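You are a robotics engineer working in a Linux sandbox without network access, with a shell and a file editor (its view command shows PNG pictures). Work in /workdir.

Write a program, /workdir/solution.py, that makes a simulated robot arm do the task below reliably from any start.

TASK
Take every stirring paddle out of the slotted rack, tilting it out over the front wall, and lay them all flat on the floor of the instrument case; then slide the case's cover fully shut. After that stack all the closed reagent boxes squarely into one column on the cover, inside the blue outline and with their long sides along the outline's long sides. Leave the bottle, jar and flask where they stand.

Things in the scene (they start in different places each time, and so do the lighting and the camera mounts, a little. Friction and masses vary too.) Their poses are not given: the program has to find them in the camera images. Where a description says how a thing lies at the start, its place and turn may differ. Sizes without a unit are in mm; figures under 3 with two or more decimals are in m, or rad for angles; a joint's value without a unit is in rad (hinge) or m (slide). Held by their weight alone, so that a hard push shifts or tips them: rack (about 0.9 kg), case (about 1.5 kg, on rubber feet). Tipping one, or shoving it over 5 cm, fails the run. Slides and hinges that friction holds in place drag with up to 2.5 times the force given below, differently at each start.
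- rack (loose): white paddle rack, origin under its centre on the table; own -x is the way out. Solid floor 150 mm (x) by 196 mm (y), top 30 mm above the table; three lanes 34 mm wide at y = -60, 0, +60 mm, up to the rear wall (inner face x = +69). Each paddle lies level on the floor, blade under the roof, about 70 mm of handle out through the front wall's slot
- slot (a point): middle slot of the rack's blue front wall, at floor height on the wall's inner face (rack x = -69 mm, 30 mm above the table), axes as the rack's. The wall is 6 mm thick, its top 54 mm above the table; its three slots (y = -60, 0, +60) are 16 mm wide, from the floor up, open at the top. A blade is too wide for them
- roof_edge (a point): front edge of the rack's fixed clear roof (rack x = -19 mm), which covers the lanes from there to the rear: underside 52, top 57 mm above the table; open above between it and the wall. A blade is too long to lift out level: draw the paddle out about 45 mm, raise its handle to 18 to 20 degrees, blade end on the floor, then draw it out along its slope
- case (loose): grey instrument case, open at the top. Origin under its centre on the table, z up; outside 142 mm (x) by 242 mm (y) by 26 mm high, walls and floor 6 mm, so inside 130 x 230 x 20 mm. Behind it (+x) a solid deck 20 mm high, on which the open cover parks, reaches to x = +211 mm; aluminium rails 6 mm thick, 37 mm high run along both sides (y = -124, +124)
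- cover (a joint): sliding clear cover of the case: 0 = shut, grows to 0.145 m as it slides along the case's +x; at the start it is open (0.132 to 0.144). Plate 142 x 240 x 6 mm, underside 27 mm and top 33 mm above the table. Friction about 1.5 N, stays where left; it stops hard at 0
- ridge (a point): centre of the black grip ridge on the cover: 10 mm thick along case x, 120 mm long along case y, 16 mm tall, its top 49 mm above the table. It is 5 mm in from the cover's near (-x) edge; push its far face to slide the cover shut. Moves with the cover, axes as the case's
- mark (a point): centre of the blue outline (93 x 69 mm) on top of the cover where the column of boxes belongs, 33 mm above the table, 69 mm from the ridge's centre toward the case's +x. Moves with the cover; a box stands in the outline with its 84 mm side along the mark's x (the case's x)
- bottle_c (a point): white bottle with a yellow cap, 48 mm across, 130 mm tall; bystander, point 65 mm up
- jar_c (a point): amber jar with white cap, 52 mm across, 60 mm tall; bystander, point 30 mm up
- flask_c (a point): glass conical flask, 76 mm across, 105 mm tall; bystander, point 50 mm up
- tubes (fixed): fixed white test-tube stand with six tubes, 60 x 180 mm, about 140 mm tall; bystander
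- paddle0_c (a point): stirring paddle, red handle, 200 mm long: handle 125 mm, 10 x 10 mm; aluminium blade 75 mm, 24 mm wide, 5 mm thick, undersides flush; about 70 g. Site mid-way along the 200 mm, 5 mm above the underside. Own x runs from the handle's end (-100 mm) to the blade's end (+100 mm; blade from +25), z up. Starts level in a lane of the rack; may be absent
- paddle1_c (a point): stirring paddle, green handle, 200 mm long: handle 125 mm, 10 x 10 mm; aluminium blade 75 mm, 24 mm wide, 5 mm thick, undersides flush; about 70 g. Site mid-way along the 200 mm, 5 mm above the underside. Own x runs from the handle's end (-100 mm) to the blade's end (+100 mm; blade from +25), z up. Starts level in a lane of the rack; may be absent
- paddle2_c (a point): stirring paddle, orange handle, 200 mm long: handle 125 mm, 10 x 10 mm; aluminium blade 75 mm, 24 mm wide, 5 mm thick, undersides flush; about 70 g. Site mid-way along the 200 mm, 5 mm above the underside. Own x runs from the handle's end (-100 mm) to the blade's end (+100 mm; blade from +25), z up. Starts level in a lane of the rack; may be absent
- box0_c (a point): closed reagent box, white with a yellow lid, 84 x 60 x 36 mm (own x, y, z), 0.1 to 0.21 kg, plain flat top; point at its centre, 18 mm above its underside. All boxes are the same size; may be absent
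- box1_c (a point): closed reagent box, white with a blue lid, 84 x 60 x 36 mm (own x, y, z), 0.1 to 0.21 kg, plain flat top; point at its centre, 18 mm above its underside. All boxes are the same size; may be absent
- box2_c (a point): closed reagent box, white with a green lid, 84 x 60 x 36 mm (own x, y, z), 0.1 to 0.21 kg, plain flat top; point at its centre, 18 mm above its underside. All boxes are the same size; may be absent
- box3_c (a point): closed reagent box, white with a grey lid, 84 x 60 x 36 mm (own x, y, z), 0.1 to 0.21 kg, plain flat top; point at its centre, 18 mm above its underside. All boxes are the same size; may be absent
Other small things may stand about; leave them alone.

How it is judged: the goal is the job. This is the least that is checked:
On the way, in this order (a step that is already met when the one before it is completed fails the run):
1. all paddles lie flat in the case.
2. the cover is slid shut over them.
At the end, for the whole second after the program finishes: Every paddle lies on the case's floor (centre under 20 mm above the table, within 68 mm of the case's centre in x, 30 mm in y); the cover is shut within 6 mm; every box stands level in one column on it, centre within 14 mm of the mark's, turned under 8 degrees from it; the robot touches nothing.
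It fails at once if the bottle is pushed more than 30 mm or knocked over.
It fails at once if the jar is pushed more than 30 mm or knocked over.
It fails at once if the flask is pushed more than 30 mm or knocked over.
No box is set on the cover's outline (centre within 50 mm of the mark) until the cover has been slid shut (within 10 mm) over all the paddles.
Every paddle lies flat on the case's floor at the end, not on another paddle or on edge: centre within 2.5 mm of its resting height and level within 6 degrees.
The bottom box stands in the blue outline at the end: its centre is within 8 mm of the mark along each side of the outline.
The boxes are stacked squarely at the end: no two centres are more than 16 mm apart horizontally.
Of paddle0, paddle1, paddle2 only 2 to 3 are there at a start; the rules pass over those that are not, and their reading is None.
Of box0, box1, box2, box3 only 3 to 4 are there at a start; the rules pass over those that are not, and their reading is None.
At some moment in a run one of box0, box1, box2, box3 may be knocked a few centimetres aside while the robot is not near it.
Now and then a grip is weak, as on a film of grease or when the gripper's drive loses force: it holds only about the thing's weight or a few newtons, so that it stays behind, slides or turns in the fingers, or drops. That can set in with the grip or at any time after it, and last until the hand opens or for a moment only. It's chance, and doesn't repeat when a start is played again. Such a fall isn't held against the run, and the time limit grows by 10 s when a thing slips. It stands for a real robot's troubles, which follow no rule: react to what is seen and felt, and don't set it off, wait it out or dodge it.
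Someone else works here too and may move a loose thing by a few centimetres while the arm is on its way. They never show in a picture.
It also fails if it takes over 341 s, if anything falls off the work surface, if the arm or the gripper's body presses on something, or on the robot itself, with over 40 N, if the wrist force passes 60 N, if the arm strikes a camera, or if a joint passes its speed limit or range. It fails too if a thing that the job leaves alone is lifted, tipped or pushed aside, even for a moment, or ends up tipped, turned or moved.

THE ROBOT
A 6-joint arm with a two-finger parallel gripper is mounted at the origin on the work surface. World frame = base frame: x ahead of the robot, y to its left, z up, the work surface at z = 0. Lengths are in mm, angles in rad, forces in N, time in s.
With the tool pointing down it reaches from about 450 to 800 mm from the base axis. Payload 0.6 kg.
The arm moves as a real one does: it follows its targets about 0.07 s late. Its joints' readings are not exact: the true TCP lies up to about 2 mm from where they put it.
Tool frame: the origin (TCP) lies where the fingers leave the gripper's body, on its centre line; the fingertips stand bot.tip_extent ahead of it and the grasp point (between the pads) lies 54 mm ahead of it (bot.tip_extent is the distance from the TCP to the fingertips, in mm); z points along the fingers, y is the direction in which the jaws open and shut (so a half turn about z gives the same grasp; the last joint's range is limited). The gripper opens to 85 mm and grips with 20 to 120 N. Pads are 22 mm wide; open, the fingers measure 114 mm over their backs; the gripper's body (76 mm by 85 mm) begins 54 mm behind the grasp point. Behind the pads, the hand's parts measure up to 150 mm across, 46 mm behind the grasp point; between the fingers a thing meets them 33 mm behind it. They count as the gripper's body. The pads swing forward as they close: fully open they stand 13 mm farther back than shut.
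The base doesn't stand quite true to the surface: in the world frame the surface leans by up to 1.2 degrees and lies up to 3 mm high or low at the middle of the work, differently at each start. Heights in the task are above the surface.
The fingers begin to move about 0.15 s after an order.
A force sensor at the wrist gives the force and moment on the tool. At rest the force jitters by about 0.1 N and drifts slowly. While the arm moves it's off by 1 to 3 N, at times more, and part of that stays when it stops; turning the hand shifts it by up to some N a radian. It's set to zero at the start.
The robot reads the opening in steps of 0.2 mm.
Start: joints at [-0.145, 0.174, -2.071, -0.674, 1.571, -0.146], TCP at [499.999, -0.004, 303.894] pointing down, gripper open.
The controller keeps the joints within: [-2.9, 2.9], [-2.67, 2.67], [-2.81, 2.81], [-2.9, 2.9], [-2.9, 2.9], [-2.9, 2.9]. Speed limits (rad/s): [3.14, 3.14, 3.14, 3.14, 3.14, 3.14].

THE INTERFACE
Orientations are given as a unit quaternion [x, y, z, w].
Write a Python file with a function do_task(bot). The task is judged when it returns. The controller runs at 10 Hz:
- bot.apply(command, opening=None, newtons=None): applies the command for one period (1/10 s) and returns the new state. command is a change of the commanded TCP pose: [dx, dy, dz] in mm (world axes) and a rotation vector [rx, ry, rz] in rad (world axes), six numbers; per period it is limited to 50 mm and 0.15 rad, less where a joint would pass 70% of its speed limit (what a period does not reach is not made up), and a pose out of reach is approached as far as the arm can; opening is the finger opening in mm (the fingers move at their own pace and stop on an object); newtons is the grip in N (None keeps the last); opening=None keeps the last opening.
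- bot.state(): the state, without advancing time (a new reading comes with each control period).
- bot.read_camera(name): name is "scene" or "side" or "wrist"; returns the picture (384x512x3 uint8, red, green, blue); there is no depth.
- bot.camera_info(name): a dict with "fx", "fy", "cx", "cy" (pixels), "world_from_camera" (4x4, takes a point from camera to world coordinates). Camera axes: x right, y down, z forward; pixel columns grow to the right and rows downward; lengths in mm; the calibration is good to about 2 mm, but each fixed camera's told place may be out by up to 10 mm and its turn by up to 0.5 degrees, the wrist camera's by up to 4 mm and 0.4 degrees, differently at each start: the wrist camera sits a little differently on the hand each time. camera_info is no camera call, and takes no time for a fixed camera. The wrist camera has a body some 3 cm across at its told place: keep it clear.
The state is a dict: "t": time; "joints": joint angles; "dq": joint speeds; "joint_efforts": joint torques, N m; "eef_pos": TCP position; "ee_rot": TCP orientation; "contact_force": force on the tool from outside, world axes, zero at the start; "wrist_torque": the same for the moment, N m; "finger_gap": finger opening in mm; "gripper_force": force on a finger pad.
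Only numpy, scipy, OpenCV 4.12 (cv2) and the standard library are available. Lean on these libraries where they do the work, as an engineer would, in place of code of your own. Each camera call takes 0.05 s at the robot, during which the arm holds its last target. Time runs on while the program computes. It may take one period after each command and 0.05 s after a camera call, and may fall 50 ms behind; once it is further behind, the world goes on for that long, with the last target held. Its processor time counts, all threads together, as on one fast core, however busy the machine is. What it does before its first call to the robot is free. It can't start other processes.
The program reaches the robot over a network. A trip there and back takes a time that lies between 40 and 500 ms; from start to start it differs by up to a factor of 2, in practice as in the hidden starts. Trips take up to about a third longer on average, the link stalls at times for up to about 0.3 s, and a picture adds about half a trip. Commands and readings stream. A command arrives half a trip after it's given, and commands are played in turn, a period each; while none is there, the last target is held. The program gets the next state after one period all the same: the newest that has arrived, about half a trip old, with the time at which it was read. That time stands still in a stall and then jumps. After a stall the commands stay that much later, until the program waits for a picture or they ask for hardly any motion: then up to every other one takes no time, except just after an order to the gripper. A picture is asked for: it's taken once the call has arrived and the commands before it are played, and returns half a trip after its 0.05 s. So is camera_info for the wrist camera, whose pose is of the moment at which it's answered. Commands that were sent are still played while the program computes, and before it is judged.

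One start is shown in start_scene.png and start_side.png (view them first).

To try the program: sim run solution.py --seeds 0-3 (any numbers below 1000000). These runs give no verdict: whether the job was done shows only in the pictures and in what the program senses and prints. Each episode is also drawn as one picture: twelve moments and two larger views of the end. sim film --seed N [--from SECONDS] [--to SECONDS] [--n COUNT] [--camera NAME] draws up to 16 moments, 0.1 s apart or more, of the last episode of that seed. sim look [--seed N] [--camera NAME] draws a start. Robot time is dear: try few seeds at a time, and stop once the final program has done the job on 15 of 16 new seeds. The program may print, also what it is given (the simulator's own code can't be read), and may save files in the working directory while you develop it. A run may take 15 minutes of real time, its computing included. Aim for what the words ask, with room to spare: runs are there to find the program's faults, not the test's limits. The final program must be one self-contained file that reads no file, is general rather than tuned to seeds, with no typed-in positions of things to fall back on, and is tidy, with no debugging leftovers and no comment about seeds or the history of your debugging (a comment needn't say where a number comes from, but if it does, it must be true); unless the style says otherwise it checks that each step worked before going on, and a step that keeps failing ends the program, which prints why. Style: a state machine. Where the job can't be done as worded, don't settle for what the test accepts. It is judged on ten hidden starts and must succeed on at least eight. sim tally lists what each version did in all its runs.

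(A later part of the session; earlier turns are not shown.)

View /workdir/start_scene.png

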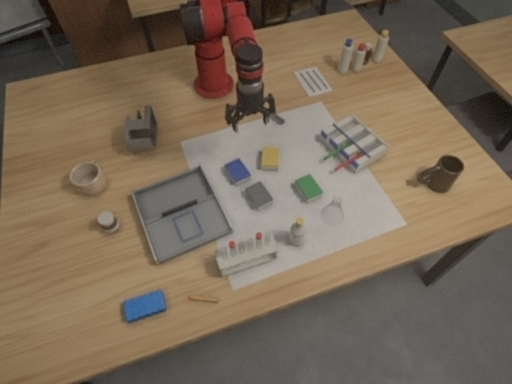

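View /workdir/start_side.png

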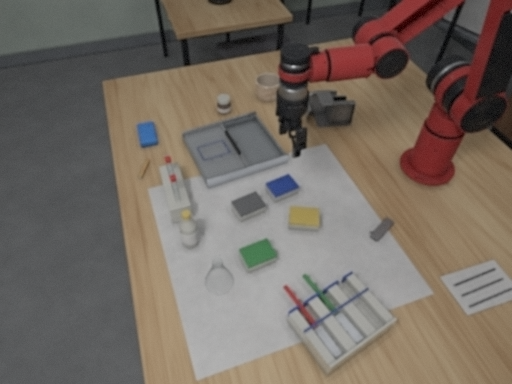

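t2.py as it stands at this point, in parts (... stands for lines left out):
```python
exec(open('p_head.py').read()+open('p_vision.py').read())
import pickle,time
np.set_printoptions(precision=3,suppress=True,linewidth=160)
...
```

```bash
cd /workdir; cat > t4.py <<'E'
exec(open('off.py').read())
import matplotlib
E
cat > t4.py <<'E'
exec(open('off.py').read())
def prof(cal,v,cover,travels,x,z,ys,chroma=False):
    sides=[]
    for side in (-1.2,1.2):
        grid=np.stack(np.broadcast_arrays(x+side-MARK_X-travels[:,None],ys,z),axis=-1)
        px=cal.project(v,cover,grid.reshape(-1,3));sides.append(v.sample('colour',px.reshape(len(travels),-1,2)))
    d=sides[1]-sides[0]
    if chroma: d=d-d.mean(2,keepdims=True)
    return np.ma.median(np.ma.array(norm(d,axis=2),mask=~v.shows(px).reshape(len(travels),-1)),axis=1).filled(0)
ys=np.r_[np.linspace(-112,-70,16),np.linspace(70,112,16)];yr=np.array([-125,-124,-123,123,124,125.])
for tag,ts,tr in (('c_6975',(14.1,102),140),('c_37495',(14.1,100.8),142.5),('c_92929',(14,127.9),141),('c_23731',(48,134.9),135),('c_27100',(14,136),139.5),('a_18037',(14,123.4),133),('b_9789',(14,138.3),138.5),('b_30854',(14,98.6),138.5)):
  D,cal=load(tag)
  for t in (ts[0]-4,)+ts:
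    v,s=pic(D,t)
    f=refine(cal,[v],COVER,search(cal,v,OUTLINE,s['cover'],turns(8,2),40)[0][1])
    T=np.arange(-10,10,.5)+(tr if t<50 else -1)
    P=[prof(cal,v,f.pose,T,x,z,y) for x,z,y in ((-71,26,ys),(-65,26,ys),(65,26,ys),(71,26,ys),(211,20,ys),(-71,37,yr),(211,37,yr))]
    sc=lambda w,cap:T[np.argmax(sum(k*np.log(3+cap*np.tanh(p/cap)) for k,p in zip(w,P)))]-T[20]
    print(tag,t,np.array([p[18:23].max() for p in P]).round(),np.array([p[6:11].max() for p in P]).round(),sc((2,1,1,1,2,0,0),15),sc((2,1,1,1,2,1,1),15),sc((1,1,1,1,1,1,1),15),sc((2,.5,.5,.5,2,1,1),25))
E
python3 t4.py
```

```text
c_6975 10.1 [ 39.  42. 101.  26.  25.   0. 110.] [42.  9. 26. 17. 19.  0.  5.] -0.5 -0.5 -0.5 -0.5
c_6975 14.1 [ 35.  45. 118.  23.  22.  37.  23.] [45.  8. 23. 15. 11.  2. 14.] 0.0 0.0 0.0 0.0
c_6975 102 [18. 31. 73. 62. 30. 23. 27.] [31.  6. 62. 22.  7.  2. 13.] 0.0 -0.5 -0.5 -0.5
c_37495 10.1 [ 36. 109.  51.  65.  33.  32.  18.] [109.   8.  65.  50.  23.   1.   2.] 0.0 -0.5 -0.5 -0.5
c_37495 14.1 [ 18. 126.  37.  52.  44.  35.  14.] [126.   7.  52.  52.  22.   2.  10.] 0.5 0.5 0.5 0.5
c_37495 100.8 [ 17.  72.  33. 115.  64.  40.  20.] [ 72.   4. 115.  88.  11.   2.  15.] 0.5 0.5 0.5 0.5
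c_92929 10 [ 50.  29. 105.  26.  29.  19.  45.] [29. 10. 26. 18. 16.  0.  3.] -0.5 -1.0 -1.0 -1.0
c_92929 14 [ 59.  31. 112.  22.  22.  36.  19.] [31. 10. 22. 18. 13.  5. 10.] 0.0 0.0 0.0 0.0
c_92929 127.9 [21. 19. 72. 59. 26. 45. 19.] [19. 10. 59. 24. 12.  4. 10.] -0.5 -0.5 -0.5 -0.5
c_23731 44 [29. 80. 71. 41. 16.  0. 68.] [80. 45. 41. 19.  6.  0. 24.] -0.5 -0.5 -0.5 0.0
c_23731 48 [24. 81. 70. 36. 13. 67. 14.] [81. 45. 36. 18.  9.  2. 15.] 0.0 0.0 -0.5 0.0
c_23731 134.9 [17. 51. 43. 55. 20. 67. 15.] [51. 14. 55. 26. 10.  3. 12.] 0.5 0.5 0.5 0.5
c_27100 10 [ 30. 138.  43.  68.  16.  43.  23.] [138.  14.  68.  37.  41.   3.   6.] -6.5 -0.5 0.0 0.0
c_27100 14 [ 27. 131.  43.  54.  24.  35.  17.] [131.  12.  54.  43.  42.   4.   7.] 0.5 0.5 0.5 0.5
c_27100 136 [ 13.  73.  33. 114.  39.  34.  19.] [ 73.   3. 114.  65.  10.   3.  19.] 0.5 0.5 0.5 0.5
a_18037 10 [ 23. 104.  26.  51.  29.   0.  37.] [104.  12.  51.  23.  13.   0.   3.] 0.0 -1.5 -1.5 -1.5
a_18037 14 [ 24. 103.  24.  48.  27.  55.  27.] [103.  17.  48.  25.  17.   6.   6.] 0.0 0.0 -1.5 0.5
a_18037 123.4 [ 14.  60.  33. 100.  16.  43.  34.] [ 60.   4. 100.  39.  19.   4.  12.] 0.5 -1.0 -1.0 -1.0
b_9789 10 [24. 82. 40. 52. 14.  0. 26.] [82. 15. 52. 18. 20.  0.  3.] 0.0 -0.5 -1.0 -0.5
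b_9789 14 [21. 83. 41. 45. 13. 44. 17.] [83. 12. 45. 20. 13.  3.  7.] 0.0 0.0 0.0 0.0
b_9789 138.3 [19. 54. 32. 72. 14. 32. 25.] [54.  5. 72. 26. 14.  8.  7.] 0.5 0.5 0.5 0.5
b_30854 10 [ 32. 102.  39.  35.  21.  95.  60.] [102.   9.  35.  26.  26.   1.   2.] 0.0 0.0 -0.5 0.0
b_30854 14 [39. 96. 38. 38. 23. 21. 25.] [96. 10. 38. 20. 21.  2. 15.] 0.0 0.5 0.5 0.5
b_30854 98.6 [20. 52. 31. 89. 35. 23. 19.] [52.  3. 89. 37. 18.  5. 15.] 0.5 0.0 0.0 0.0
```

```bash
cd /workdir; python3 - <<'E'
s=open('p_vision.py').read()
s=s.replace('''end walls and of the deck's far end."""''','''end walls, deck and rails."""''')
s=s.replace('''    ys = np.r_[np.linspace(-112, -70, 16), np.linspace(70, 112, 16)]
''','''    walls = np.outer((-1, 1), np.linspace(70, 112, 16)).ravel()
    rails = np.outer((-1, 1), (123, 124, 125)).ravel()
''').replace('''    for x, z, weight in ((-71, 26, 2), (-65, 26, 1), (65, 26, 1), (71, 26, 1), (211, 20, 2)):''','''    for x, ys, z, weight in ((-71, walls, 26, 2), (-65, walls, 26, 1), (65, walls, 26, 1), (71, walls, 26, 1),
                             (211, walls, 20, 2), (-71, rails, 37, 1), (211, rails, 37, 1)):''')
s=s.replace("        score += weight * np.log(3 + np.ma.median(np.ma.hstack(steps), axis=1).filled(0))","""        strength = np.ma.median(np.ma.hstack(steps), axis=1).filled(0)
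        score += weight * np.log(3 + 15 * np.tanh(strength / 15))""")
s=s.replace('''def calibrate(''','''def fit_free(cal, views, blocks, guess, heights, leans, spread, pivot):
    """Fits a thing of unknown height and lean, for which the first view gave a level guess."""
    eye = cal.camera(views[0])[:3, 3]
    centre = apply(guess, pivot)
    fits = []
    for z, (pitch, roll) in itertools.product(heights, leans):
        point = eye + (centre - eye) * (eye[2] - z - pivot[2]) / (eye[2] - centre[2])
        T = pose(*point, yaw_of(guess), pitch, roll) @ inv(pose(*pivot))
        fits.append(refine(cal, views, blocks, T, spread, (12, 6, 3), pivot))
    return best_fit(fits)


def calibrate(''')
s=s.replace('''def yaw_of(T):''','''def upright(T):
    """The pose without its pitch and roll."""
    return pose(*coords(T)[:4])


def yaw_of(T):''')
open('p_vision.py','w').write(s)

s=open('p_arm.py').read()
s=s.replace('''    def step(self, hand''','''    @property
    def feeble(self):
        return self.state["gripper_force"] < FEEBLE

    def step(self, hand''')
s=s.replace('''speed=FAST, turn=1.1, limit=None, settle=True):
        """Follows the hand poses with rounded corners. Stops and returns False if the force changes by limit."""''','''speed=FAST, turn=1.1, limit=None, gap=-1.0, settle=True):
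        """Follows the hand poses with rounded corners.

        Stops and returns False if the force changes by more than limit or the fingers close below gap.
        """''')
s=s.replace('''            if limit and norm(self.force - rest) > limit:
                self.step(self.hand_of(self.tool()))
                self.settle()
                return False
''','''            pressed = limit and norm(self.force - rest) > limit
            if pressed:
                self.step(self.hand_of(self.tool()))
            if pressed or self.gap < gap:
                self.settle()
                return False
''')
open('p_arm.py','w').write(s)
E
cat > p_job.py <<'E'


# --------------------------------------------------------------------------- the job

class Failure(Exception):
    """A step keeps failing."""


class Paddle:
    def __init__(self, tint, T):
        self.tint = tint
        self.pose = T
        self.place = "rack"  # "astray" once it has been gripped, "case" once it is seen to lie right


def handy(T):
    """The hand pose, or the same half a turn round if the last joint cannot comfortably reach it."""
    last_joint = np.arctan2(T[1, 3], T[0, 3]) - 0.14 - yaw_of(T)
    return T if max(abs(last_joint), abs(yaw_of(T))) < 2.7 else T @ pose(yaw=np.pi)


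def within_reach(hand):
    """The hand pose, moved outward if it is too near the base."""
    hand = hand.copy()
    hand[:2, 3] *= max(1, MIN_REACH / norm(hand[:2, 3]))
    return hand


def tipped(pitch):
    """Turns a paddle about its blade's end, so that the handle rises."""
    return pose(100, pitch=pitch) @ pose(-100)


def finger_room(hand, opening, things):
    """The least horizontal distance of the fingers, and of the wider parts above them, from the things."""
    least = 50.0
    half = opening / 2
    for half_x, ys, z in ((12, (half, half + 10), 0), (18, (half, half + 15), 36), (20, (40, 75), 58), (38, (0, 43), 66)):
        points = apply(hand, [(x, side * y, z) for x in (-half_x, 0, half_x) for y in ys for side in (-1, 1)])
        least = min([least] + [outside(points, *place) for *place, top in things if top > points[:, 2].min()])
    return least


class Job:
    """The state machine. A state is a method that returns the next state, or None at the end."""

    def __init__(self, bot):
        self.bot = bot
        self.arm = Arm(bot)
        self.cal = None
        self.setbacks = Counter()
        self.first_seen = []  # (view, pose) of the rack and of the cover in the survey
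        self.rack = self.cover = None
        self.travel = None  # how far the cover is open
        self.paddles = []
        self.boxes = {}  # lid colour: pose, of the boxes that are not in the column
        self.column = []  # lid colours, from the bottom up
        self.top = None  # pose of the column's top box
        self.real = set()  # lid colours of the boxes that have been seen from close by
        self.fallen = set()  # lid colours of the boxes whose height and lean are unknown
        self.phantoms = []  # poses that looked like a box from afar and were none
        self.paddle = self.colour = None  # the paddle or the box that is being handled
        self.held = None  # its pose in the hand's frame
        self.opening = None  # the opening with which it was approached

    def run(self):
        state = self.survey
        while state:
            self.report(state.__name__)
            state = state()

    def report(self, text):
        print(f"{self.arm.state['t']:6.1f} s  {text}")

    def retry(self, state, why, tries=4):
        """Notes a setback and goes on with state, unless the same setback has come too often."""
        self.report("  " + why)
        self.setbacks[why] += 1
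        if self.setbacks[why] > tries:
            raise Failure(why)
        return state

    # ---- what is known of the scene

    @property
    def case(self):
        return self.cover @ pose(-MARK_X - self.travel)

    @property
    def seat(self):
        """The pose for the next box of the column."""
        return self.cover @ pose(z=COVER_TOP + BOX_HEIGHT * len(self.column))

    @property
    def clearance(self):
        return max(SAFE_HEIGHT, COVER_TOP + BOX_HEIGHT * len(self.column) + 35)

    def obstacles(self, but):
        """What fingers could land on, but for one paddle or box, as (pose, x range, y range, top)."""
        case = self.case
        things = [(self.rack, (-75, 75), (-98, 98), 57), (self.cover, (-79, 63), (-120, 120), COVER_TOP),
                  (self.cover, (-74, -64), (-60, 60), 49), (case, (-71, -65), (-121, 121), 26),
                  (case, (65, 71), (-121, 121), 26), (case, (71, 211), (-121, 121), 20),
                  (case, (-71, 211), (-127, -115), 37), (case, (-71, 211), (115, 127), 37)]
        things += [(T, (-42, 42), (-30, 30), apply(T, BOX_CORNERS)[:, 2].max())
                   for colour, T in self.boxes.items() if colour != but]
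        things += [(other.pose, xs, ys, other.pose[2, 3] + top) for other in self.paddles if other is not but
                   for xs, ys, top in (((-100, 25), (-5, 5), 10), ((25, 100), (-12, 12), 5))]
        if self.column:
            things.append((self.cover, (-44, 44), (-32, 32), self.seat[2, 3]))
        return things

    # ---- looking

    def look(self, T, height, yaw=0.0):
        """A picture with the camera at a height above the table over T, and turned by yaw from it."""
        hand = handy(pose(*T[:2, 3], height, yaw_of(T) + yaw)) @ pose(*-CAMERA)
        self.arm.travel(within_reach(hand), self.clearance)
        return self.arm.picture()

    def sweep(self):
        """Pictures of all the table within reach, from the nearer side on."""
        side = 1 if self.arm.hand[1, 3] >= 0 else -1
        for bearing in (0.45 * side, 0.0, -0.45 * side):
            self.arm.travel(pose(yaw=bearing) @ pose(MID_REACH - 15, -20, 420), self.clearance)
            yield self.arm.picture()

    def seen_hand(self, view):
        """The hand's pose when a picture was taken."""
        return inv(self.cal.table) @ view.tool @ inv(self.arm.tool_in_hand)

    def shift_paddles(self, place, motion):
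        for paddle in self.paddles:
            if paddle.place == place:
                paddle.pose = motion @ paddle.pose

    def track_rack(self, view):
        """Updates the rack's pose, and that of the paddles in it. Returns whether it was found."""
        score, guess = search(self.cal, view, RACK, self.rack, turns(24), 70)[0]
        fit = refine(self.cal, [view], RACK, guess)
        self.report(f"  DBG rack {coords(inv(self.rack) @ fit.pose)[[0, 1, 3]]} {score:.2f} {fit.seen:.2f} {fit.match:.2f} {fit.contrast:.1f}")
        found = score > 0.45 and fit.good(0.4, 0.6)
        if found:
            self.shift_paddles("rack", fit.pose @ inv(self.rack))
            self.rack = fit.pose
        return found

    def track_cover(self, view):
        """Updates the cover's pose, and that of the paddles in the case. Returns whether it was found."""
        blocks = RIDGE + RAILS if self.column else COVER
        fit = refine(self.cal, [view], blocks, self.cover)
        if not fit.good(0.3, 0.85) or fit.contrast < 11:
            guesses = search(self.cal, view, RIDGE, self.cover, turns(20), 70, count=3)
            guesses += search(self.cal, view, OUTLINE, self.cover, turns(20), 70)
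            fit = best_fit([fit] + [refine(self.cal, [view], blocks, T) for _, T in guesses])
        self.report(f"  DBG cover {coords(inv(self.cover) @ fit.pose)[[0, 1, 3]]} {fit.seen:.2f} {fit.match:.2f} {fit.contrast:.1f}")
        found = fit.good(0.25, 0.6)
        # With the outline hidden the fit is coarser, so it only counts if the case has clearly moved.
        if found and (not self.column or apart(fit.pose, self.cover) > 4):
            self.shift_paddles("case", fit.pose @ inv(self.cover))
            self.cover = fit.pose
        return found

    # ---- handling

    def move_held(self, *poses, **how):
        """Takes what is held through the poses."""
        return self.arm.move(*(T @ inv(self.held) for T in poses), **how)

    def note_slip(self, held):
        """Takes over the seen pose in the hand if it differs by more than the picture's error."""
        pivot = pose(*apply(inv(self.held), (0, 0, 4)))
        change = coords(inv(self.held @ pivot) @ held @ pivot)
        self.report(f"  DBG held {change} f={self.arm.state['gripper_force']:.0f} gap={self.arm.gap:.1f}")
        if norm(change[:3]) > 4.5 or abs(change[4]) > 0.09:
            self.report(f"  it has slid {norm(change[:3]):.0f} mm and turned {np.degrees(change[4]):.0f} degrees")
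            self.held = held

    def let_go(self, opening):
        self.arm.fingers(opening)
        self.arm.move(pose(z=30) @ self.arm.hand, speed=2 * SLOW, settle=False)

    def touch(self, spot, above=22):
        """Feels for a surface with the shut fingers. Returns the tool's pose there, or None."""
        self.arm.travel(pose(z=above) @ spot, self.clearance)
        touch = self.arm.feel((0, 0, -1), 2 * above, 2.0, 10.0)
        return None if touch is None else self.arm.command

    # ---- states: finding rack and case

    def survey(self):
        """Finds the rack and the case anywhere within reach."""
        views = list(self.sweep())
        self.cal = self.cal or Calibration(self.bot.camera_info("wrist"), self.arm.tool())
        found = [max(((*search(self.cal, view, blocks, pose(), turns(limit, 6))[0], view) for view in views),
                     key=lambda candidate: candidate[0]) for blocks, limit in ((RACK, 180), (OUTLINE, 90))]
        (rack_score, self.rack, rack_view), (mark_score, mark, mark_view) = found
        self.report(f"  DBG scores {rack_score:.2f} {mark_score:.2f}")
        if min(rack_score, mark_score) < 0.5:
            return self.retry(self.survey, "the rack or the case is not in sight", 1)
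        self.cover = max((mark, mark @ pose(yaw=np.pi)),
                         key=lambda T: search(self.cal, mark_view, RIDGE, T, turns(6, 3), 10)[0][0])
        self.first_seen = [(rack_view, self.rack), (mark_view, self.cover)]
        return self.calibrate

    def calibrate(self):
        """Sees case and rack from opposite sides and touches both, which fixes the camera's mount and the table."""
        self.arm.fingers(0, PADDLE_GRIP, wait=False)
        seen_rack, seen_cover = ([first] for first in self.first_seen)
        for side in (-1, 1):
            view = self.look(self.cover @ pose(-70, 35 * side), 380, side * np.pi / 2)
            self.cover = search(self.cal, view, OUTLINE, self.cover, turns(20), 70)[0][1]
            seen_cover.append((view, self.cover))
        floor_touch = self.touch(handy(self.cover @ pose(-148, 0, CASE_FLOOR, np.pi / 2)))
        for x, yaw in ((-95, np.pi), (-25, 0)):
            view = self.look(self.rack @ pose(x), 310, yaw)
            self.rack = search(self.cal, view, RACK, self.rack, turns(24), 70)[0][1]
            seen_rack.append((view, self.rack))
        roof_touch = self.touch(handy(self.rack @ pose(28, 0, RACK_ROOF)))
        self.arm.rise(self.clearance)
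        if floor_touch is None or roof_touch is None:
            return self.retry(self.survey, "the fingers did not meet the case's floor or the rack's roof", 1)

        # If a thing has been moved meanwhile, its earlier and its later views are separate sightings.
        for cuts in ((0, 0), (0, 1), (0, 2), (1, 0), (2, 0), (1, 1), (2, 1), (1, 2)):
            things = list(zip((RACK, COVER), (seen_rack, seen_cover), cuts))
            sightings = [(blocks, seen[cut:]) for blocks, seen, cut in things]
            sightings += [(blocks, seen[:cut]) for blocks, seen, cut in things if cut]
            cal, poses = adjust(self.cal, sightings)
            errors = [apart(T, refine(cal, [view], blocks, search(cal, view, blocks, T, turns(8, 2), 50)[0][1]).pose)
                      for (blocks, seen), T in zip(sightings, poses) for view, _ in seen]
            self.report(f"  DBG cal {cuts} {np.array(errors)} {(cal.mount - self.cal.mount)[:3, 3]}")
            if max(errors) < 2.5 and apart(cal.mount, self.cal.mount) < 8:
                break
        else:
            return self.retry(self.survey, "the pictures of rack and case do not agree", 1)
        self.cal, (self.rack, self.cover) = cal, poses[:2]
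        self.travel = cover_travel(cal, [view for view, _ in sightings[1][1]], self.cover, 130, 146)
        self.level_table([(floor_touch, CASE_FLOOR), (roof_touch, RACK_ROOF)])
        return self.sight_rack

    def level_table(self, touches):
        """Makes the heights that are felt agree with those that are seen."""
        self.arm.table = self.cal.table
        a, b = (self.arm.hand_of(tool)[:3, 3] - (0, 0, z) for tool, z in touches)
        self.report(f"  DBG felt minus seen: {a[2]:.1f} {b[2]:.1f}; cover open {self.travel:.1f} mm")
        offset = (a[2] + b[2]) / 2
        self.cal.mount = pose(z=-offset) @ self.cal.mount
        self.cal.table = self.cal.table @ pose(z=offset)
        slope = (b[2] - a[2]) * (b - a)[:2] / norm((b - a)[:2]) ** 2
        middle = (a + b)[:2] / 2
        self.arm.table = self.cal.table @ pose(*middle, pitch=-slope[0], roll=slope[1]) @ pose(*-middle)

    # ---- states: paddles

    def next_paddle(self):
        for place, state in (("astray", self.seek_paddle), ("rack", self.sight_rack)):
            waiting = [paddle for paddle in self.paddles if paddle.place == place]
            if waiting:
                self.paddle = self.paddle if self.paddle in waiting else waiting[0]
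                return state
        return self.shut_cover

    def sight_rack(self):
        """Finds the rack afresh and the paddles in its lanes, and picks one."""
        self.arm.fingers(30, PADDLE_GRIP, wait=False)
        before = self.rack
        view = self.look(self.rack @ pose(-48, 25 * self.setbacks["a paddle is missing from the rack"]), 295)
        if not self.track_rack(view):
            self.track_rack(self.look(self.rack @ pose(-30, 30), 420))
            return self.retry(self.sight_rack, "the rack is not where it was")
        if apart(before, self.rack) > 15:
            return self.retry(self.sight_rack, "the rack has been moved")
        found = []
        for lane in LANES:
            guess = self.rack @ pose(-45, lane, RACK_FLOOR)
            score, T, tint = max(((*search(self.cal, view, HANDLES[tint], guess, turns(3, 1.5), 20)[0], tint)
                                  for tint in HANDLES), key=lambda candidate: candidate[0])
            if score > 0.6:
                fit = refine(self.cal, [view], HANDLE_ENDS[tint], T, (30, 5, 0, 0.05, 0, 0), (14, 6, 3))
                self.report(f"  DBG lane {coords(inv(self.rack) @ fit.pose)[[0, 1, 3]]} {score:.2f} {fit.match:.2f}")
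                found.append(Paddle(tint, fit.pose))
        taken = [paddle for paddle in self.paddles if paddle.place != "rack"]
        if len(taken + found) < max(len(self.paddles), 2):
            return self.retry(self.sight_rack, "a paddle is missing from the rack", 2)
        self.paddles = taken + found
        self.paddle = found[0]
        return self.grasp_paddle

    def seek_paddle(self):
        """Finds a paddle that lies in an unknown way."""
        paddle = self.paddle
        self.arm.fingers(85, wait=False)
        for view in itertools.chain([self.look(paddle.pose, 420, np.pi / 2)], self.sweep()):
            guess = self.spot_handle(view, pose(z=15), turns(90), None)
            if guess is not None:
                break
        else:
            return self.retry(self.seek_paddle, "a paddle is not in sight", 1)

        # Two views from either side of the handle give its height and slope.
        across = handy(guess @ pose(-37.5, yaw=np.pi / 2))
        views = [self.look(across @ pose(x), 320) for x in (90, -10)]
        for thing, track in ((self.rack, self.track_rack), (self.cover, self.track_cover)):
            if apart(thing, guess) < 220:
                any(track(view) for view in views)
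        fit = None
        for pair in (views, views[::-1]):
            T = self.spot_handle(pair[0], guess, turns(16), 50)
            if T is not None:
                fit = fit_free(self.cal, pair, HANDLES[paddle.tint], T, (2, 22, 42), ((0, 0), (-0.3, 0), (0.3, 0)),
                               (30, 20, 30, 0.3, 0.5, 0), (-37.5, 0, 7))
                break
        if not fit or not fit.good(0.4, 0.55):
            paddle.pose = guess @ pose(20, 20)
            return self.retry(self.seek_paddle, "the paddle's handle cannot be made out")
        T = pose(*coords(fit.pose)[:5])
        self.report(f"  DBG seek {coords(T)} {fit.seen:.2f} {fit.match:.2f} {[round(Fit(self.cal, views, BLADE, way).contrast) for way in (T, T @ pose(-75, yaw=np.pi))]}")
        paddle.pose = max((T, T @ pose(-75, yaw=np.pi)), key=lambda way: Fit(self.cal, views, BLADE, way).contrast)
        if self.lane_of(paddle.pose) is not None:  # the roof's edge may hide the handle's inner end
            paddle.pose = refine(self.cal, views, HANDLE_ENDS[paddle.tint], paddle.pose, (30, 2, 2, 0.02, 0.03, 0),
                                 (14, 6, 3)).pose
        self.boxes = self.spot_boxes([view] + views, (0,))
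        return self.grasp_paddle

    def spot_handle(self, view, guess, yaws, radius):
        """A level pose, either way round, for a handle that belongs to none of the other paddles; or None."""
        others = [other.pose @ pose(-37.5, 0, 10) for other in self.paddles
                  if other is not self.paddle and other.tint == self.paddle.tint]
        for score, T in search(self.cal, view, HANDLES[self.paddle.tint], guess, yaws, radius, count=8):
            pixel = self.cal.project(view, T, [(-37.5, 0, 10)])[0]
            offsets = [coords(inv(other) @ pose(*self.cal.on_plane(view, pixel, other[2, 3]), other[2, 3], yaw_of(T)))
                       for other in others]
            known = any(abs(d[0]) < 90 and abs(d[1]) < 7 and abs(wrap(d[3], np.pi)) < 0.12 for d in offsets)
            if score > 0.55 and not known and norm(T[:2, 3]) < MAX_REACH:
                return T
        return None

    def lane_of(self, T):
        """The lane that holds the blade of a paddle in this pose, or None."""
        end, shoulder = apply(inv(self.rack) @ T, [(100, 0, 0), (25, 0, 0)])
        inside = -73 < shoulder[0] < 10 and end[0] > shoulder[0] and abs(end[1]) < 80 and shoulder[2] < 48
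        return min(LANES, key=lambda y: abs(y - end[1])) if inside else None

    def plan_paddle_grasp(self):
        """The opening and the hand's pose: on the handle, toward the balance point, where the fingers have room."""
        T, things = self.paddle.pose, self.obstacles(self.paddle)
        pitch = coords(T)[4]
        options = []
        for opening, x in itertools.product((30, 21), range(-88, -20, 3)):
            hand = handy(T @ pose(x, 0, 5, pitch=np.clip(pitch, -0.45, 0.45) - pitch)) @ pose(z=-4)
            options.append((min(finger_room(hand, opening, things), 7) + opening / 5 - abs(x + 45) / 20, opening, hand))
        return max(options, key=lambda option: option[0])[1:]

    def grasp_paddle(self):
        paddle = self.paddle
        again = self.sight_rack if paddle.place == "rack" else self.seek_paddle
        self.opening, grasp = self.plan_paddle_grasp()
        self.arm.fingers(self.opening, PADDLE_GRIP, wait=False)
        hover = pose(z=max(32, 62 - grasp[2, 3])) @ grasp
        self.arm.travel(hover, hover[2, 3] + 40)
        fit = refine(self.cal, [self.arm.picture()], HANDLE_ENDS[paddle.tint], paddle.pose, (3, 3, 0, 0.02, 0, 0), (10, 5, 3))
        self.report(f"  DBG hover {coords(inv(paddle.pose) @ fit.pose)} {fit.seen:.2f} {fit.match:.2f} open {self.opening} x {(inv(paddle.pose) @ grasp)[0, 3]:.0f}")
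        if not fit.good(0.2, 0.45) or apart(fit.pose, paddle.pose) > 6:
            return self.retry(again, "the paddle is no longer under the hand")
        self.arm.move(pose(z=max(15, 42 - grasp[2, 3])) @ grasp, speed=SLOW, settle=False)
        target = grasp if paddle.place == "rack" else pose(z=-1.5) @ grasp
        paddle.place = "astray"
        if not self.arm.move(target, speed=PROBE, limit=4):
            self.arm.move(pose(z=0.8) @ self.arm.hand, speed=PROBE)
            if self.arm.hand[2, 3] > grasp[2, 3] + 4.5:
                return self.retry(self.seek_paddle, "the fingers met something beside the handle")
        self.held = inv(self.arm.hand) @ paddle.pose
        self.arm.fingers(0, PADDLE_GRIP)
        if PADDLE_GAP < self.arm.gap < 12 and self.arm.feeble:
            self.report("  the grip is feeble: gripping again")
            self.arm.fingers(self.opening)
            self.arm.fingers(0, PADDLE_GRIP)
        if not PADDLE_GAP < self.arm.gap < 12:
            self.let_go(self.opening)
            return self.retry(self.seek_paddle, "the fingers did not close on the handle")
        return self.lift_paddle if self.lane_of(paddle.pose) is None else self.draw_paddle

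    def held_paddle(self, view):
        """The paddle's pose in the hand's frame as the picture shows it, or None if it is gone."""
        if self.arm.gap < PADDLE_GAP:
            return None
        hand = self.seen_hand(view)
        T = paddle_in_hand(self.cal, view, self.paddle.tint, hand @ self.held, apply(inv(self.held), (0, 0, 4)))
        return None if T is None else inv(hand) @ T

    def abandon_paddle(self, why):
        """Opens the hand where it is and has the paddle looked for."""
        self.paddle.pose = self.arm.hand @ self.held
        self.let_go(24)
        return self.retry(self.seek_paddle, why)

    def draw_paddle(self):
        """Draws a paddle out to the rack's wall, raises its handle and slides it out along its slope."""
        lane = self.lane_of(self.paddle.pose)
        end_x = apply(inv(self.rack) @ self.paddle.pose, (100, 0, 0))[0]
        gently = dict(speed=SLOW, turn=0.3, limit=RACK_LIMIT, gap=PADDLE_GAP)

        def lying(x, pitch):
            return self.rack @ pose(x - 100, lane, RACK_FLOOR + 0.5) @ tipped(pitch)

        # The slight tilt keeps handle and fingers above any box that stands in front of the rack.
        drawn = self.move_held(lying(end_x, DRAW_TILT), lying(DRAWN_END, DRAW_TILT), **gently)
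        held = self.held_paddle(self.arm.picture())
        if held is None:
            return self.abandon_paddle("the paddle stayed behind in the rack")
        if not drawn or self.arm.feeble or abs((inv(self.held) @ held)[0, 3]) > 5:
            self.held = held
            self.move_held(lying(apply(inv(self.rack) @ self.arm.hand @ held, (100, 0, 0))[0], 0), **gently)
            return self.abandon_paddle("the paddle does not follow the hand")
        tilts = [lying(DRAWN_END, pitch) for pitch in np.linspace(DRAW_TILT, EXIT_TILT, 4)[1:]]
        if not (self.move_held(*tilts, settle=False, **gently)
                and self.move_held(tilts[-1] @ pose(-104), settle=False, **gently)):
            return self.abandon_paddle("the paddle caught or slipped on its way out")
        return self.level_paddle

    def lift_paddle(self):
        """Lifts a paddle that lies astray, first drawing it from under the roof or the cover."""
        T = self.paddle.pose
        end = apply(inv(self.rack) @ T, (100, 0, 0))
        if -26 < end[0] < 70 and abs(end[1]) < 98 and end[2] < 52:
            T = T @ pose(-32 - end[0])
        under = [x + 95 for x, y, z in apply(inv(self.cover) @ T, [(-100, 0, 0), (100, 0, 0)])
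                 if -95 < x < 0 and abs(y) < 115 and z < 22]
        if under:
            T = self.cover @ pose(-max(under)) @ inv(self.cover) @ T
        if not self.move_held(T, pose(z=65) @ T, speed=SLOW, limit=RACK_LIMIT, gap=PADDLE_GAP, settle=False):
            return self.abandon_paddle("the paddle caught or slipped as it was lifted")
        return self.level_paddle

    def carry_height(self):
        """The hand's height at which all of the paddle clears boxes, rack and case."""
        return 72 - min(0.0, *apply(self.held, [(-100, 0, 0), (100, 0, 0)])[:, 2])

    def level_paddle(self):
        """Levels the hand and checks that the paddle came along."""
        hand = upright(self.arm.hand)
        hand[2, 3] = max(hand[2, 3], self.carry_height())
        self.arm.move(hand, speed=CARRY, turn=0.6)
        held = self.held_paddle(self.arm.picture())
        if held is None:
            return self.abandon_paddle("the paddle has dropped")
        self.note_slip(held)
        return self.carry_paddle

    def berth(self):
        """The paddle's pose on the case's floor: a free berth, and the way round that suits the arm."""
        others = [apply(other.pose, np.linspace((-100, 0, 0), (100, 0, 0), 11))
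                  for other in self.paddles if other is not self.paddle]
        x = max(BERTHS, key=lambda x: min([outside(p, self.case, (x, x), (-100, 100)) for p in others] + [27]))
        ways = [self.case @ pose(x, 0, CASE_FLOOR, side * np.pi / 2) for side in (1, -1)]
        return min(ways, key=lambda T: abs(self.hand_yaw(T) - yaw_of(self.arm.hand)))

    def hand_yaw(self, T):
        """The hand's yaw with the paddle turned as in T, however it hangs."""
        return wrap(yaw_of(T) + (0 if self.held[1, 1] > 0 else np.pi))

    def carry_paddle(self):
        """Takes the paddle over the case, low so that a fall does little, and checks paddle and case."""
        self.arm.rise(self.carry_height(), CARRY)
        yaw = self.hand_yaw(self.berth())
        side = np.sign(wrap(yaw - yaw_of(self.case)))
        spot = self.case @ pose(38 - 23 * side, -45 * side)
        watch = pose(*spot[:2, 3], max(150, self.carry_height()), yaw)
        near, back = watch.copy(), (self.arm.hand - watch)[:3, 3]
        near[:2, 3] += back[:2] * min(1, 100 / max(norm(back[:2]), 1))
        near[2, 3] += 0.8 * back[2]
        self.arm.move(near, watch, speed=CARRY, gap=PADDLE_GAP)
        view = self.arm.picture()
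        held = self.held_paddle(view)
        if held is None:
            return self.abandon_paddle("the paddle has dropped")
        self.note_slip(held)
        view.hide(self.cal.project(view, self.seen_hand(view) @ held, PADDLE_CORNERS))
        if not self.track_cover(view):
            self.arm.move(pose(z=90) @ self.arm.hand, speed=CARRY)
            if not self.track_cover(self.arm.picture()):
                return self.retry(self.carry_paddle, "the case is not where it was", 2)
        return self.lay_paddle

    def lay_paddle(self):
        berth = self.berth()
        droop = np.arctan2(-self.held[2, 0], self.held[2, 2])
        if droop > 0.2:
            # It hangs: set the blade's end down and swing the handle after it, so that it turns in a light grip.
            grip = apply(inv(self.held), (0, 0, 4))
            arc = [pose(*apply(berth @ tipped(pitch), grip) - (0, 0, 4), self.hand_yaw(berth))
                   for pitch in np.linspace(droop, 0.05, 8)]
            self.arm.travel(pose(z=15) @ arc[0], self.arm.hand[2, 3], 2 * SLOW)
            self.arm.fingers(0, 20, wait=False)
            self.arm.move(*arc, speed=SLOW / 2, limit=10)
        else:
            hand = berth @ inv(self.held)
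            self.arm.move(pose(z=70) @ hand, pose(z=48) @ hand, speed=CARRY, settle=False)
            self.arm.move(pose(z=5) @ hand, speed=0.7 * SLOW, limit=4)
            if self.arm.hand[2, 3] > hand[2, 3] + 12:
                return self.retry(self.carry_paddle, "the paddle met something above the case's floor", 3)
        self.arm.feel((0, 0, -1), self.arm.hand[2, 3] - CASE_FLOOR + 2, 2.0)
        self.report(f"  DBG laid at {self.arm.hand[2, 3] - CASE_FLOOR:.1f}")
        self.paddle.pose = berth
        self.let_go(19)
        return self.check_paddles

    def lies_right(self, T):
        """Whether a paddle in this pose lies in one of the berths, clear of the walls and its neighbours."""
        ends = apply(inv(self.case) @ T, [(-100, 0, 0), (100, 0, 0)])
        return abs(ends[:, 1]).max() < 115.5 and any(abs(ends[:, 0] - x).max() < 5 for x in BERTHS)

    def check_paddles(self):
        """Checks that each paddle in the case lies in a berth, flat on the floor."""
        side = np.sign(wrap(yaw_of(self.arm.hand) - yaw_of(self.case)))
        view = self.look(self.case @ pose(30, 50 * side), 370, side * np.pi / 2)
        self.paddle.place = "case"
        self.track_cover(view)
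        for paddle in self.paddles:
            if paddle.place == "case":
                _, guess = search(self.cal, view, HANDLES[paddle.tint], paddle.pose, turns(3, 1.5), 16)[0]
                handle = refine(self.cal, [view], HANDLES[paddle.tint], guess)
                blade = refine(self.cal, [view], BLADE, handle.pose, (1, 1, 0, 0.01, 0, 0), (3,))
                self.report(f"  DBG lies {coords(inv(self.case) @ handle.pose)} {handle.seen:.2f} {handle.match:.2f} blade {blade.seen:.2f} {blade.match:.2f}")
                paddle.pose = handle.pose
                if not (handle.good(0.5, 0.75) and blade.good(0.3, 0.55) and self.lies_right(handle.pose)):
                    paddle.place = "astray"
        if any(paddle.place == "astray" for paddle in self.paddles):
            return self.retry(self.next_paddle, "a paddle does not lie right in the case")
        self.setbacks.clear()
        return self.next_paddle

    # ---- states: the cover

    def shut_cover(self):
        """Pushes the ridge's far face with the shut fingers until the cover meets its stop."""
        self.arm.fingers(0, PADDLE_GRIP, wait=False)
        if not self.track_cover(self.look(self.cover @ pose(-10), 300)):
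            return self.retry(self.check_cover, "the cover is not where it was")
        contact = self.cover @ pose(-64 + 11, 0, COVER_TOP + 5)  # the ridge's far face and half a pad
        inward = -self.cover[:3, 0]
        self.arm.travel(contact @ pose(12, 0, 17), 0, settle=False)
        if self.arm.move(contact @ pose(12), speed=PROBE, limit=5, settle=False):
            if self.travel < 20:
                self.arm.move(contact @ pose(3), speed=SLOW / 2)
                stop = self.arm.feel(inward, self.travel + 7, 4.8)
            else:
                # Once the cover slides, any force above its drag is the stop or a jam.
                self.arm.move(contact @ pose(-5), speed=SLOW / 2, limit=12)
                stop = self.arm.feel(inward, self.travel - 13, 2.5, SLOW)
                if stop is None:
                    stop = self.arm.feel(inward, 14, 2.0)
            self.report(f"  DBG stop {stop is not None} {(inv(contact) @ self.arm.hand)[0, 3] + self.travel:.1f}")
        moved = np.clip((inv(contact) @ self.arm.hand)[0, 3], -self.travel, 0)
        self.arm.move(self.arm.hand @ pose(6), self.arm.hand @ pose(6, 0, 30), speed=SLOW, settle=False)
        self.cover, self.travel = self.cover @ pose(moved), self.travel + moved
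        return self.check_cover

    def measure_travel(self):
        """Looks how far the cover is open. Returns whether it could be seen."""
        view = self.look(self.case @ pose(70, 35), max(380, self.seat[2, 3] + 280), np.pi / 2)
        self.hide_column(view)
        if not self.track_cover(view):
            return False
        self.travel = cover_travel(self.cal, [view], self.cover, max(self.travel - 10, -3), self.travel + 16)
        self.report(f"  the cover is open {max(self.travel, 0):.1f} mm")
        return True

    def check_cover(self):
        if not self.measure_travel():
            return self.retry(self.check_cover, "the cover is not in sight", 2)
        if self.travel > 2.5:
            return self.retry(self.shut_cover, "the cover is not shut", 2)
        self.travel = 0.0
        self.setbacks.clear()
        return self.find_boxes

    # ---- states: boxes

    def spot_boxes(self, views, heights):
        """The boxes that are not in the column, by lid colour. Those above the table may lean."""
        best = {}
        for view, z in itertools.product(views, heights):
            for score, guess in search(self.cal, view, LID_RIM, pose(z=z), turns(90, 5), count=7):
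                centre = guess[None, :3, 3]
                on_furniture = min(outside(centre, self.case, (-71, 211), (-127, 127)),
                                   outside(centre, self.rack, (-75, 75), (-98, 98))) < 20
                phantom = sum(apart(guess, T) < 15 for T in self.phantoms) >= (2 if score > 0.5 else 1)
                if score < 0.38 or z == 0 and on_furniture or phantom or not 350 < norm(centre) < MAX_REACH:
                    continue
                fit = refine(self.cal, [view], LID, guess, (20, 20, 10, 0.3, 0.3, 0.3) if z else FLAT, pivot=(0, 0, 36))
                colour = lid_colour(self.cal, view, fit.pose)
                if fit.good(0.6, 0.85) and colour not in self.column:
                    self.report(f"  DBG spot {colour} {score:.2f} {coords(fit.pose)} {fit.seen:.2f} {fit.match:.2f} {fit.contrast:.1f}")
                    if score * fit.contrast > best.get(colour, (0,))[0]:
                        best[colour] = score * fit.contrast, fit.pose
        return {colour: T for colour, (_, T) in best.items()}

    def hide_column(self, view):
        if self.column:
            height = BOX_HEIGHT * len(self.column)
            view.hide(self.cal.project(view, self.cover @ pose(z=COVER_TOP), BOX_CORNERS * (1, 1, height / BOX_HEIGHT)))

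    def find_boxes(self):
        """Sweeps the table for the boxes that are not in the column yet."""
        self.arm.fingers(85, wait=False)
        views = list(self.sweep())
        self.boxes = self.spot_boxes(views, (0,))
        lost = self.real - set(self.column) - set(self.boxes) | self.fallen
        if lost:
            raised = self.spot_boxes(views, (10, 22, 35))
            self.boxes.update({colour: raised[colour] for colour in lost & set(raised)})
            self.fallen |= lost
        if self.boxes:
            return self.next_box
        if len(self.column) < max(3, len(self.real)):
            return self.retry(self.find_boxes, "a box is not in sight, or does not lie lid up", 1)
        return self.finish

    def next_box(self):
        """Picks a box that has fallen, as it may lie on others, or else the one with the most room."""
        if not self.boxes:
            return self.find_boxes if len(self.column) < 4 else self.finish
        self.colour = max(self.boxes, key=lambda colour: (colour in self.fallen, self.plan_box_grasp(self.boxes[colour], colour)[0]))
        return self.sight_fallen_box if self.colour in self.fallen else self.sight_box

    def plan_box_grasp(self, box, colour):
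        """The room beside the fingers, the opening, and the hand's pose in the frame of the box."""
        things = self.obstacles(colour)
        # Far out, the hand leans back to keep the camera away from the tall things that may stand there.
        # Close in, it leans out so that the arm need not fold so far.
        lean = np.interp(norm(box[:2, 3]), (400, 455, 590, 640), (-0.25, 0, 0, 0.2))
        lean *= np.cos(yaw_of(box) - np.arctan2(box[1, 3], box[0, 3]))
        options = []
        for opening, x in itertools.product((78, 72, 67), (0, -8, 8, -16, 16, -24, 24)):
            room = min(finger_room(box @ pose(x, 0, 12, pitch=-lean), opening, things), (opening - 60) / 2)
            options.append((room - abs(x) / 10, room, opening, x))
            if room >= 9:
                break
        _, room, opening, x = max(options)
        return room, opening, pose(x, 0, 10, pitch=-lean)

    def facing_out(self, box):
        """The box's pose with its x pointing the way the outline's does, rather than against it."""
        return box if abs(wrap(yaw_of(box) - yaw_of(self.cover))) <= np.pi / 2 else box @ pose(yaw=np.pi)

    def fit_box(self, view, colour, guess):
        """The fit of a lid at the guess or, if it is not there, near it. None if it is nowhere."""
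        def right(fit, match):
            return fit.good(0.15, match) and lid_colour(self.cal, view, fit.pose) == colour

        fit = refine(self.cal, [view], LID, guess)
        if right(fit, 0.72):
            return fit
        fits = [refine(self.cal, [view], LID, T) for _, T in search(self.cal, view, LID_RIM, guess, turns(45, 5), 70, 3)]
        return best_fit(fit for fit in fits if fit.seen > 0.4 and right(fit, 0.8))

    def sight_box(self):
        """Looks at the chosen box and its neighbours from close above."""
        before = self.boxes[self.colour]
        view = self.look(pose(*before[:2, 3]) @ pose(15, 40 * sum(apart(before, T) < 15 for T in self.phantoms)),
                         before[2, 3] + 305)
        for colour, guess in self.boxes.items():
            fit = self.fit_box(view, colour, guess)
            if fit and fit.seen > 0.5:
                self.boxes[colour] = self.facing_out(fit.pose)
            elif colour == self.colour:
                self.phantoms.append(before)
                return self.retry(self.find_boxes, f"the {colour} box is not where it was")
        if apart(before, self.boxes[self.colour]) > 15:
            return self.retry(self.next_box, f"the {self.colour} box has been moved")
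        self.real.add(self.colour)
        return self.grasp_box

    def sight_fallen_box(self):
        """Finds the height and lean of a box from two views."""
        guess = self.boxes[self.colour]
        views = [self.look(pose(*guess[:2, 3]) @ pose(25, y), max(guess[2, 3] + 310, self.clearance + 145)) for y in (-50, 50)]
        T = search(self.cal, views[0], LID_RIM, upright(guess), turns(15, 5), 25)[0][1]
        fit = fit_free(self.cal, views, LID, T, (3, 18, 34), ((0, 0), (0.3, 0), (-0.3, 0), (0, 0.35), (0, -0.35)),
                       (20, 20, 20, 0.3, 0.4, 0.4), (0, 0, 36))
        self.report(f"  DBG fallen {coords(fit.pose)} {fit.seen:.2f} {fit.match:.2f} {fit.contrast:.1f}")
        if not fit.good(0.6, 0.7) or lid_colour(self.cal, views[0], fit.pose) != self.colour:
            self.phantoms.append(guess)
            return self.retry(self.find_boxes, f"the fallen {self.colour} box cannot be made out")
        self.boxes[self.colour] = self.facing_out(fit.pose)
        return self.grasp_box

    def grasp_box(self):
        box = self.boxes[self.colour]
        again = self.sight_fallen_box if self.colour in self.fallen else self.sight_box
        room, self.opening, grasp = self.plan_box_grasp(box, self.colour)
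        self.report(f"  DBG box {self.colour} room {room:.1f} open {self.opening} {coords(grasp)} at {coords(box)}")
        if room < 0.5:
            return self.retry(self.drag_box, "the fingers have no room beside a box")
        self.held = inv(grasp)
        self.arm.fingers(self.opening, BOX_GRIP, wait=False)
        self.arm.travel(box @ pose(z=40) @ grasp, max(box[2, 3] + 110, self.clearance - 20))
        fit = refine(self.cal, [self.arm.picture()], LID, box, (5, 5, 2, 0.05, 0, 0), (10, 5, 3))
        self.report(f"  DBG hover {coords(inv(box) @ fit.pose)} {fit.seen:.2f} {fit.match:.2f}")
        if not fit.good(0.15, 0.5) or apart(fit.pose, box) > 4:
            return self.retry(again, "the box is no longer under the hand")
        self.arm.move(box @ pose(z=24) @ grasp, speed=SLOW, settle=False)
        if not (self.arm.move(box @ pose(z=12) @ grasp, speed=PROBE, limit=5, settle=False)
                and self.arm.move(box @ grasp, speed=SLOW / 2, limit=6)):
            self.let_go(self.opening)
            return self.retry(again, "the fingers met something beside the box")
        self.arm.fingers(0, BOX_GRIP)
        if BOX_GAP < self.arm.gap < 63 and self.arm.feeble:
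            self.report("  the grip is feeble: gripping again")
            self.arm.fingers(self.opening)
            self.arm.fingers(0, BOX_GRIP)
        if not BOX_GAP < self.arm.gap < 63:
            self.let_go(self.opening)
            return self.retry(again, "the fingers did not close on the box")
        return self.lift_box

    def drag_box(self):
        """Presses on the lid of a box that is hemmed in and drags it to where the fingers have room."""
        box = self.boxes[self.colour]
        things = self.obstacles(self.colour)
        walls = [thing[:3] for thing in things if thing[3] > box[2, 3] + 3]
        rim = [(x, y, 0) for x in np.linspace(-42, 42, 7) for y in np.linspace(-30, 30, 5)]

        def overlap(T):
            return max([0.0] + [-outside(apply(T, rim), *wall) for wall in walls])

        def merit(shift):
            T = pose(*shift) @ box
            blocked = max(overlap(pose(*shift * k) @ box) for k in (0.3, 0.6, 1)) > overlap(box) + 1.5
            remote = norm(T[:2, 3]) > max(norm(box[:2, 3]) + 5, MID_REACH + 60) or norm(T[:2, 3]) < MIN_REACH - 30
            if blocked or remote:
                return -np.inf
            return min(self.plan_box_grasp(T, self.colour)[0], 6) - norm(shift) / 40

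        shift = max((length * np.array([np.cos(a), np.sin(a)]) for length in (25, 55, 100)
                     for a in yaw_of(box) + np.radians(np.arange(0, 360, 45))), key=merit)
        self.report(f"  DBG drag {shift} {merit(shift):.1f}")
        tips = [handy(upright(box @ pose(0, y, BOX_HEIGHT)) @ pose(yaw=yaw)) for y in (0, -15, 15) for yaw in (0, np.pi / 2)]
        tip = max(tips, key=lambda T: min(finger_room(T, 0, things), 5))
        self.arm.fingers(0, BOX_GRIP, wait=False)
        if self.touch(tip, 12) is not None:
            pressing = pose(z=-0.5) @ self.arm.hand
            self.arm.move(pressing, pose(*shift) @ pressing, speed=SLOW / 2, limit=20)
            self.boxes[self.colour] = pose(*(self.arm.hand - pressing)[:2, 3]) @ box
        self.arm.rise(self.clearance)
        self.arm.fingers(85, wait=False)
        return self.sight_fallen_box if self.colour in self.fallen else self.sight_box

    def held_box(self, view):
        """The box's pose in the hand's frame as the picture shows it, or None if it is gone."""
        if self.arm.gap < BOX_GAP:
            return None
        hand = self.seen_hand(view)
        pivot = apply(inv(self.held), (0, 0, 15))
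        fits = []
        for sunk, pitch in itertools.product((0, 7, 14), (0, -0.25, 0.25)):
            guess = hand @ self.held @ pose(*pivot, pitch=pitch) @ pose(*-pivot - (0, 0, sunk))
            fits.append(refine(self.cal, [view], LID, guess, (5, 2, 8, 0.01, 0.1, 0), (8, 5, 3), pivot))
            if fits[0].good(0.1, 0.75):
                break
        fit = best_fit(fit for fit in fits if fit.good(0.1, 0.7))
        # The fingers still hold it, so a lid that does not show clearly is taken to be where it was.
        return inv(hand) @ fit.pose if fit else self.held

    def lift_box(self):
        """Lifts the box a little and checks that it came along unmoved."""
        self.move_held(pose(z=25) @ self.boxes[self.colour], speed=SLOW, gap=BOX_GAP)
        held = self.held_box(self.arm.picture())
        self.report(f"  DBG held box {None if held is None else coords(inv(self.held) @ held)} f={self.arm.state['gripper_force']:.0f}")
        if held is None or self.arm.feeble or norm((inv(self.held) @ held)[:3, 3]) > 7:
            self.held = self.held if held is None else held
            return self.retry(self.put_back, "the box slips in the fingers", 6)
        return self.carry_box

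    def put_back(self):
        """Sets the held box down where it came from."""
        box = self.boxes[self.colour]
        if self.arm.gap > BOX_GAP:
            self.arm.travel(pose(z=18) @ box @ inv(self.held), self.arm.hand[2, 3], CARRY)
            self.arm.feel((0, 0, -1), 24, 3.0, PROBE)
        self.let_go(self.opening)
        if apart(box, self.cover) < 45:  # it came from the top of the column
            del self.boxes[self.colour]
            self.column.append(self.colour)
        return self.check_column if self.column else self.next_box

    def lose_box(self):
        del self.boxes[self.colour]
        self.fallen.add(self.colour)
        self.let_go(85)
        self.report("  the box has dropped")
        return self.retry(self.check_drop, "boxes keep dropping", 6)

    def check_drop(self):
        """A box that drops over the column may well land on it."""
        if apart(self.arm.hand, self.cover) < 60:
            self.column.append(self.colour)
            self.fallen.discard(self.colour)
        return self.check_column

    def carry_box(self):
        """Takes the box to just above its seat, and checks box and column from there."""
        start, seat = upright(self.arm.hand @ self.held), self.seat
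        low = pose(z=max(0, 62 - start[2, 3])) @ start
        near = low.copy()
        near[:2, 3] += (seat - low)[:2, 3] * max(0, 1 - 130 / max(apart(seat, low), 1))
        near[2, 3] = max(low[2, 3], seat[2, 3] + 32)
        if apart(near, low) < 50:
            low[2, 3] = near[2, 3]
        # From here the far end of the seat shows, and a box that drops still lands on it.
        watch = seat @ pose(-20 - self.held[0, 3], 0, 44)
        self.arm.move(low @ inv(self.held), near @ inv(self.held), watch, speed=CARRY, gap=BOX_GAP)
        view = self.arm.picture()
        held = self.held_box(view)
        if held is None:
            return self.lose_box()
        self.note_slip(held)
        view.hide(self.cal.project(view, self.seen_hand(view) @ held, BOX_CORNERS))
        if self.column:
            fit = self.fit_box(view, self.column[-1], self.top)
            self.report(f"  DBG top {fit and (coords(inv(self.top) @ fit.pose), round(fit.seen, 2), round(fit.match, 2), round(fit.contrast, 1))}")
            # A grey lid may hardly show against the cover, so failing to see its edges proves nothing.
            moved = apart(fit.pose, self.top) > 5 and fit.contrast > 9 if fit else self.column[-1] != "grey"
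        else:
            fit = refine(self.cal, [view], OUTLINE + RAILS, self.cover)
            self.report(f"  DBG outline {coords(inv(self.cover) @ fit.pose)} {fit.seen:.2f} {fit.match:.2f}")
            moved = not Fit(self.cal, [view], OUTLINE, fit.pose).good(0.15, 0.7) or apart(fit.pose, self.cover) > 5
        if moved:
            self.retry(None, "the box's seat has been moved")
            return self.sight_seat
        return self.set_box

    def sight_seat(self):
        """Finds the case afresh from higher up. If the column does not stand on the mark, the box goes back."""
        self.arm.move(within_reach(self.seat @ pose(-60, -90, 130)), speed=CARRY, gap=BOX_GAP)
        view = self.arm.picture()
        view.hide(self.cal.project(view, self.seen_hand(view) @ self.held, BOX_CORNERS))
        if not self.track_cover(view):
            return self.put_back
        if self.column:
            below = self.seat @ pose(z=-BOX_HEIGHT)
            fit = self.fit_box(view, self.column[-1], below)
            if not fit or apart(fit.pose, below) > 5.5:
                return self.put_back
            self.top = fit.pose
        return self.set_box if self.arm.gap > BOX_GAP else self.lose_box()

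    def set_box(self):
        seat = self.seat
        self.move_held(pose(z=max(28, (self.arm.hand @ self.held - seat)[2, 3] - 20)) @ seat, pose(z=20) @ seat,
                       speed=CARRY / 2, settle=False)
        self.move_held(pose(z=5) @ seat, speed=0.4 * SLOW, limit=5)
        touch = self.arm.feel((0, 0, -1), (self.arm.hand @ self.held - seat)[2, 3] + 7, 2.5)
        self.report(f"  DBG set {touch is not None} {(self.arm.hand @ self.held - seat)[2, 3]:.1f}")
        self.let_go(80)
        del self.boxes[self.colour]
        self.fallen.discard(self.colour)
        self.column.append(self.colour)
        return self.check_column

    def check_column(self):
        """Checks that the top box stands squarely over the mark, and has it set again if not."""
        self.arm.fingers(85, wait=False)
        if not self.column:
            self.track_cover(self.look(self.cover @ pose(-5), 330))
            return self.find_boxes if self.fallen - set(self.boxes) else self.next_box
        for x, y in ((-5, 0), (30, 90), (30, -90)):
            view = self.look(self.cover @ pose(x, y), self.seat[2, 3] + 270)
            around = copy.copy(view)
            self.hide_column(around)
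            self.track_cover(around)
            place = self.seat @ pose(z=-BOX_HEIGHT)
            fit = self.fit_box(view, self.column[-1], place)
            self.report(f"  DBG column {fit and (coords(inv(place) @ fit.pose), round(fit.seen, 2), round(fit.match, 2), round(fit.contrast, 1))}")
            if fit and fit.seen > 0.5:
                break
        else:
            self.fallen.add(self.column.pop())
            return self.retry(self.check_column, "the top box is not on the column")
        self.top = self.facing_out(fit.pose)
        if apart(self.top, place) > 5.5 or abs(yaw_of(inv(place) @ self.top)) > np.radians(4):
            self.colour = self.column.pop()
            self.boxes[self.colour] = self.top
            self.top = place @ pose(z=-BOX_HEIGHT)
            return self.retry(self.grasp_box, "the top box stands off the mark")
        return self.find_boxes if self.fallen - set(self.boxes) else self.next_box

    def finish(self):
        """Checks that the cover has stayed shut under the column."""
        if self.measure_travel() and self.travel > 6:
            raise Failure("the cover has slid open under the column")
        self.report(f"done: {len(self.paddles)} paddles in the shut case, {len(self.column)} boxes stacked on it")


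def do_task(bot):
    job = Job(bot)
    try:
        job.run()
    except Failure as failure:
        job.report(f"giving up: {failure}")
        job.arm.rise(job.clearance, SLOW, settle=True)
E
python3 - <<'E'
s=open('p_head.py').read()
s=s.replace("MIN_REACH, MID_REACH = 440.0, 600.0","MIN_REACH, MID_REACH, MAX_REACH = 440.0, 600.0, 800.0").replace("RACK_FLOOR, CASE_FLOOR, COVER_TOP = 30.0, 6.0, 33.0","RACK_FLOOR, RACK_ROOF, CASE_FLOOR, COVER_TOP = 30.0, 57.0, 6.0, 33.0")
s=s.replace("PADDLE_GRIP = 80.0\n","PADDLE_GRIP = 80.0  # N\nPADDLE_GAP = 4.0  # fingers that close further have lost the paddle\n").replace("BOX_GRIP = 70.0\n","BOX_GRIP = 70.0  # N\nBOX_GAP = 53.0  # fingers that close further have lost the box\n")
open('p_head.py','w').write(s)
s=open('p_vision.py').read()
s=s.replace("def calibrate(cal","def adjust(cal").replace("BLADE = ","PADDLE_CORNERS = np.array([(x, side * y, 5) for x, y in ((-100, 5), (25, 12), (100, 12)) for side in (-1, 1)])\nBLADE = ")
s=s.replace("self.free &= cv2.dilate(covered, np.ones((11, 11), np.uint8)) == 0","self.free = self.free & (cv2.dilate(covered, np.ones((11, 11), np.uint8)) == 0)")
open('p_vision.py','w').write(s)
E
cat > f.sh <<'E'
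grep -v -E "s  (next_|grasp_|sight_[rb]|lift_|carry_|lay_|draw_|check_|set_|level_|survey|calib|shut|find|finish)|DBG (held|hover|laid|set|outline|spot|lane|rack|cover|lies|box|top|column|scores)|drawn" $1
E
sh mk.sh d; sim run run.py --seeds 5-9 > d1.txt; sh f.sh d1.txt
```

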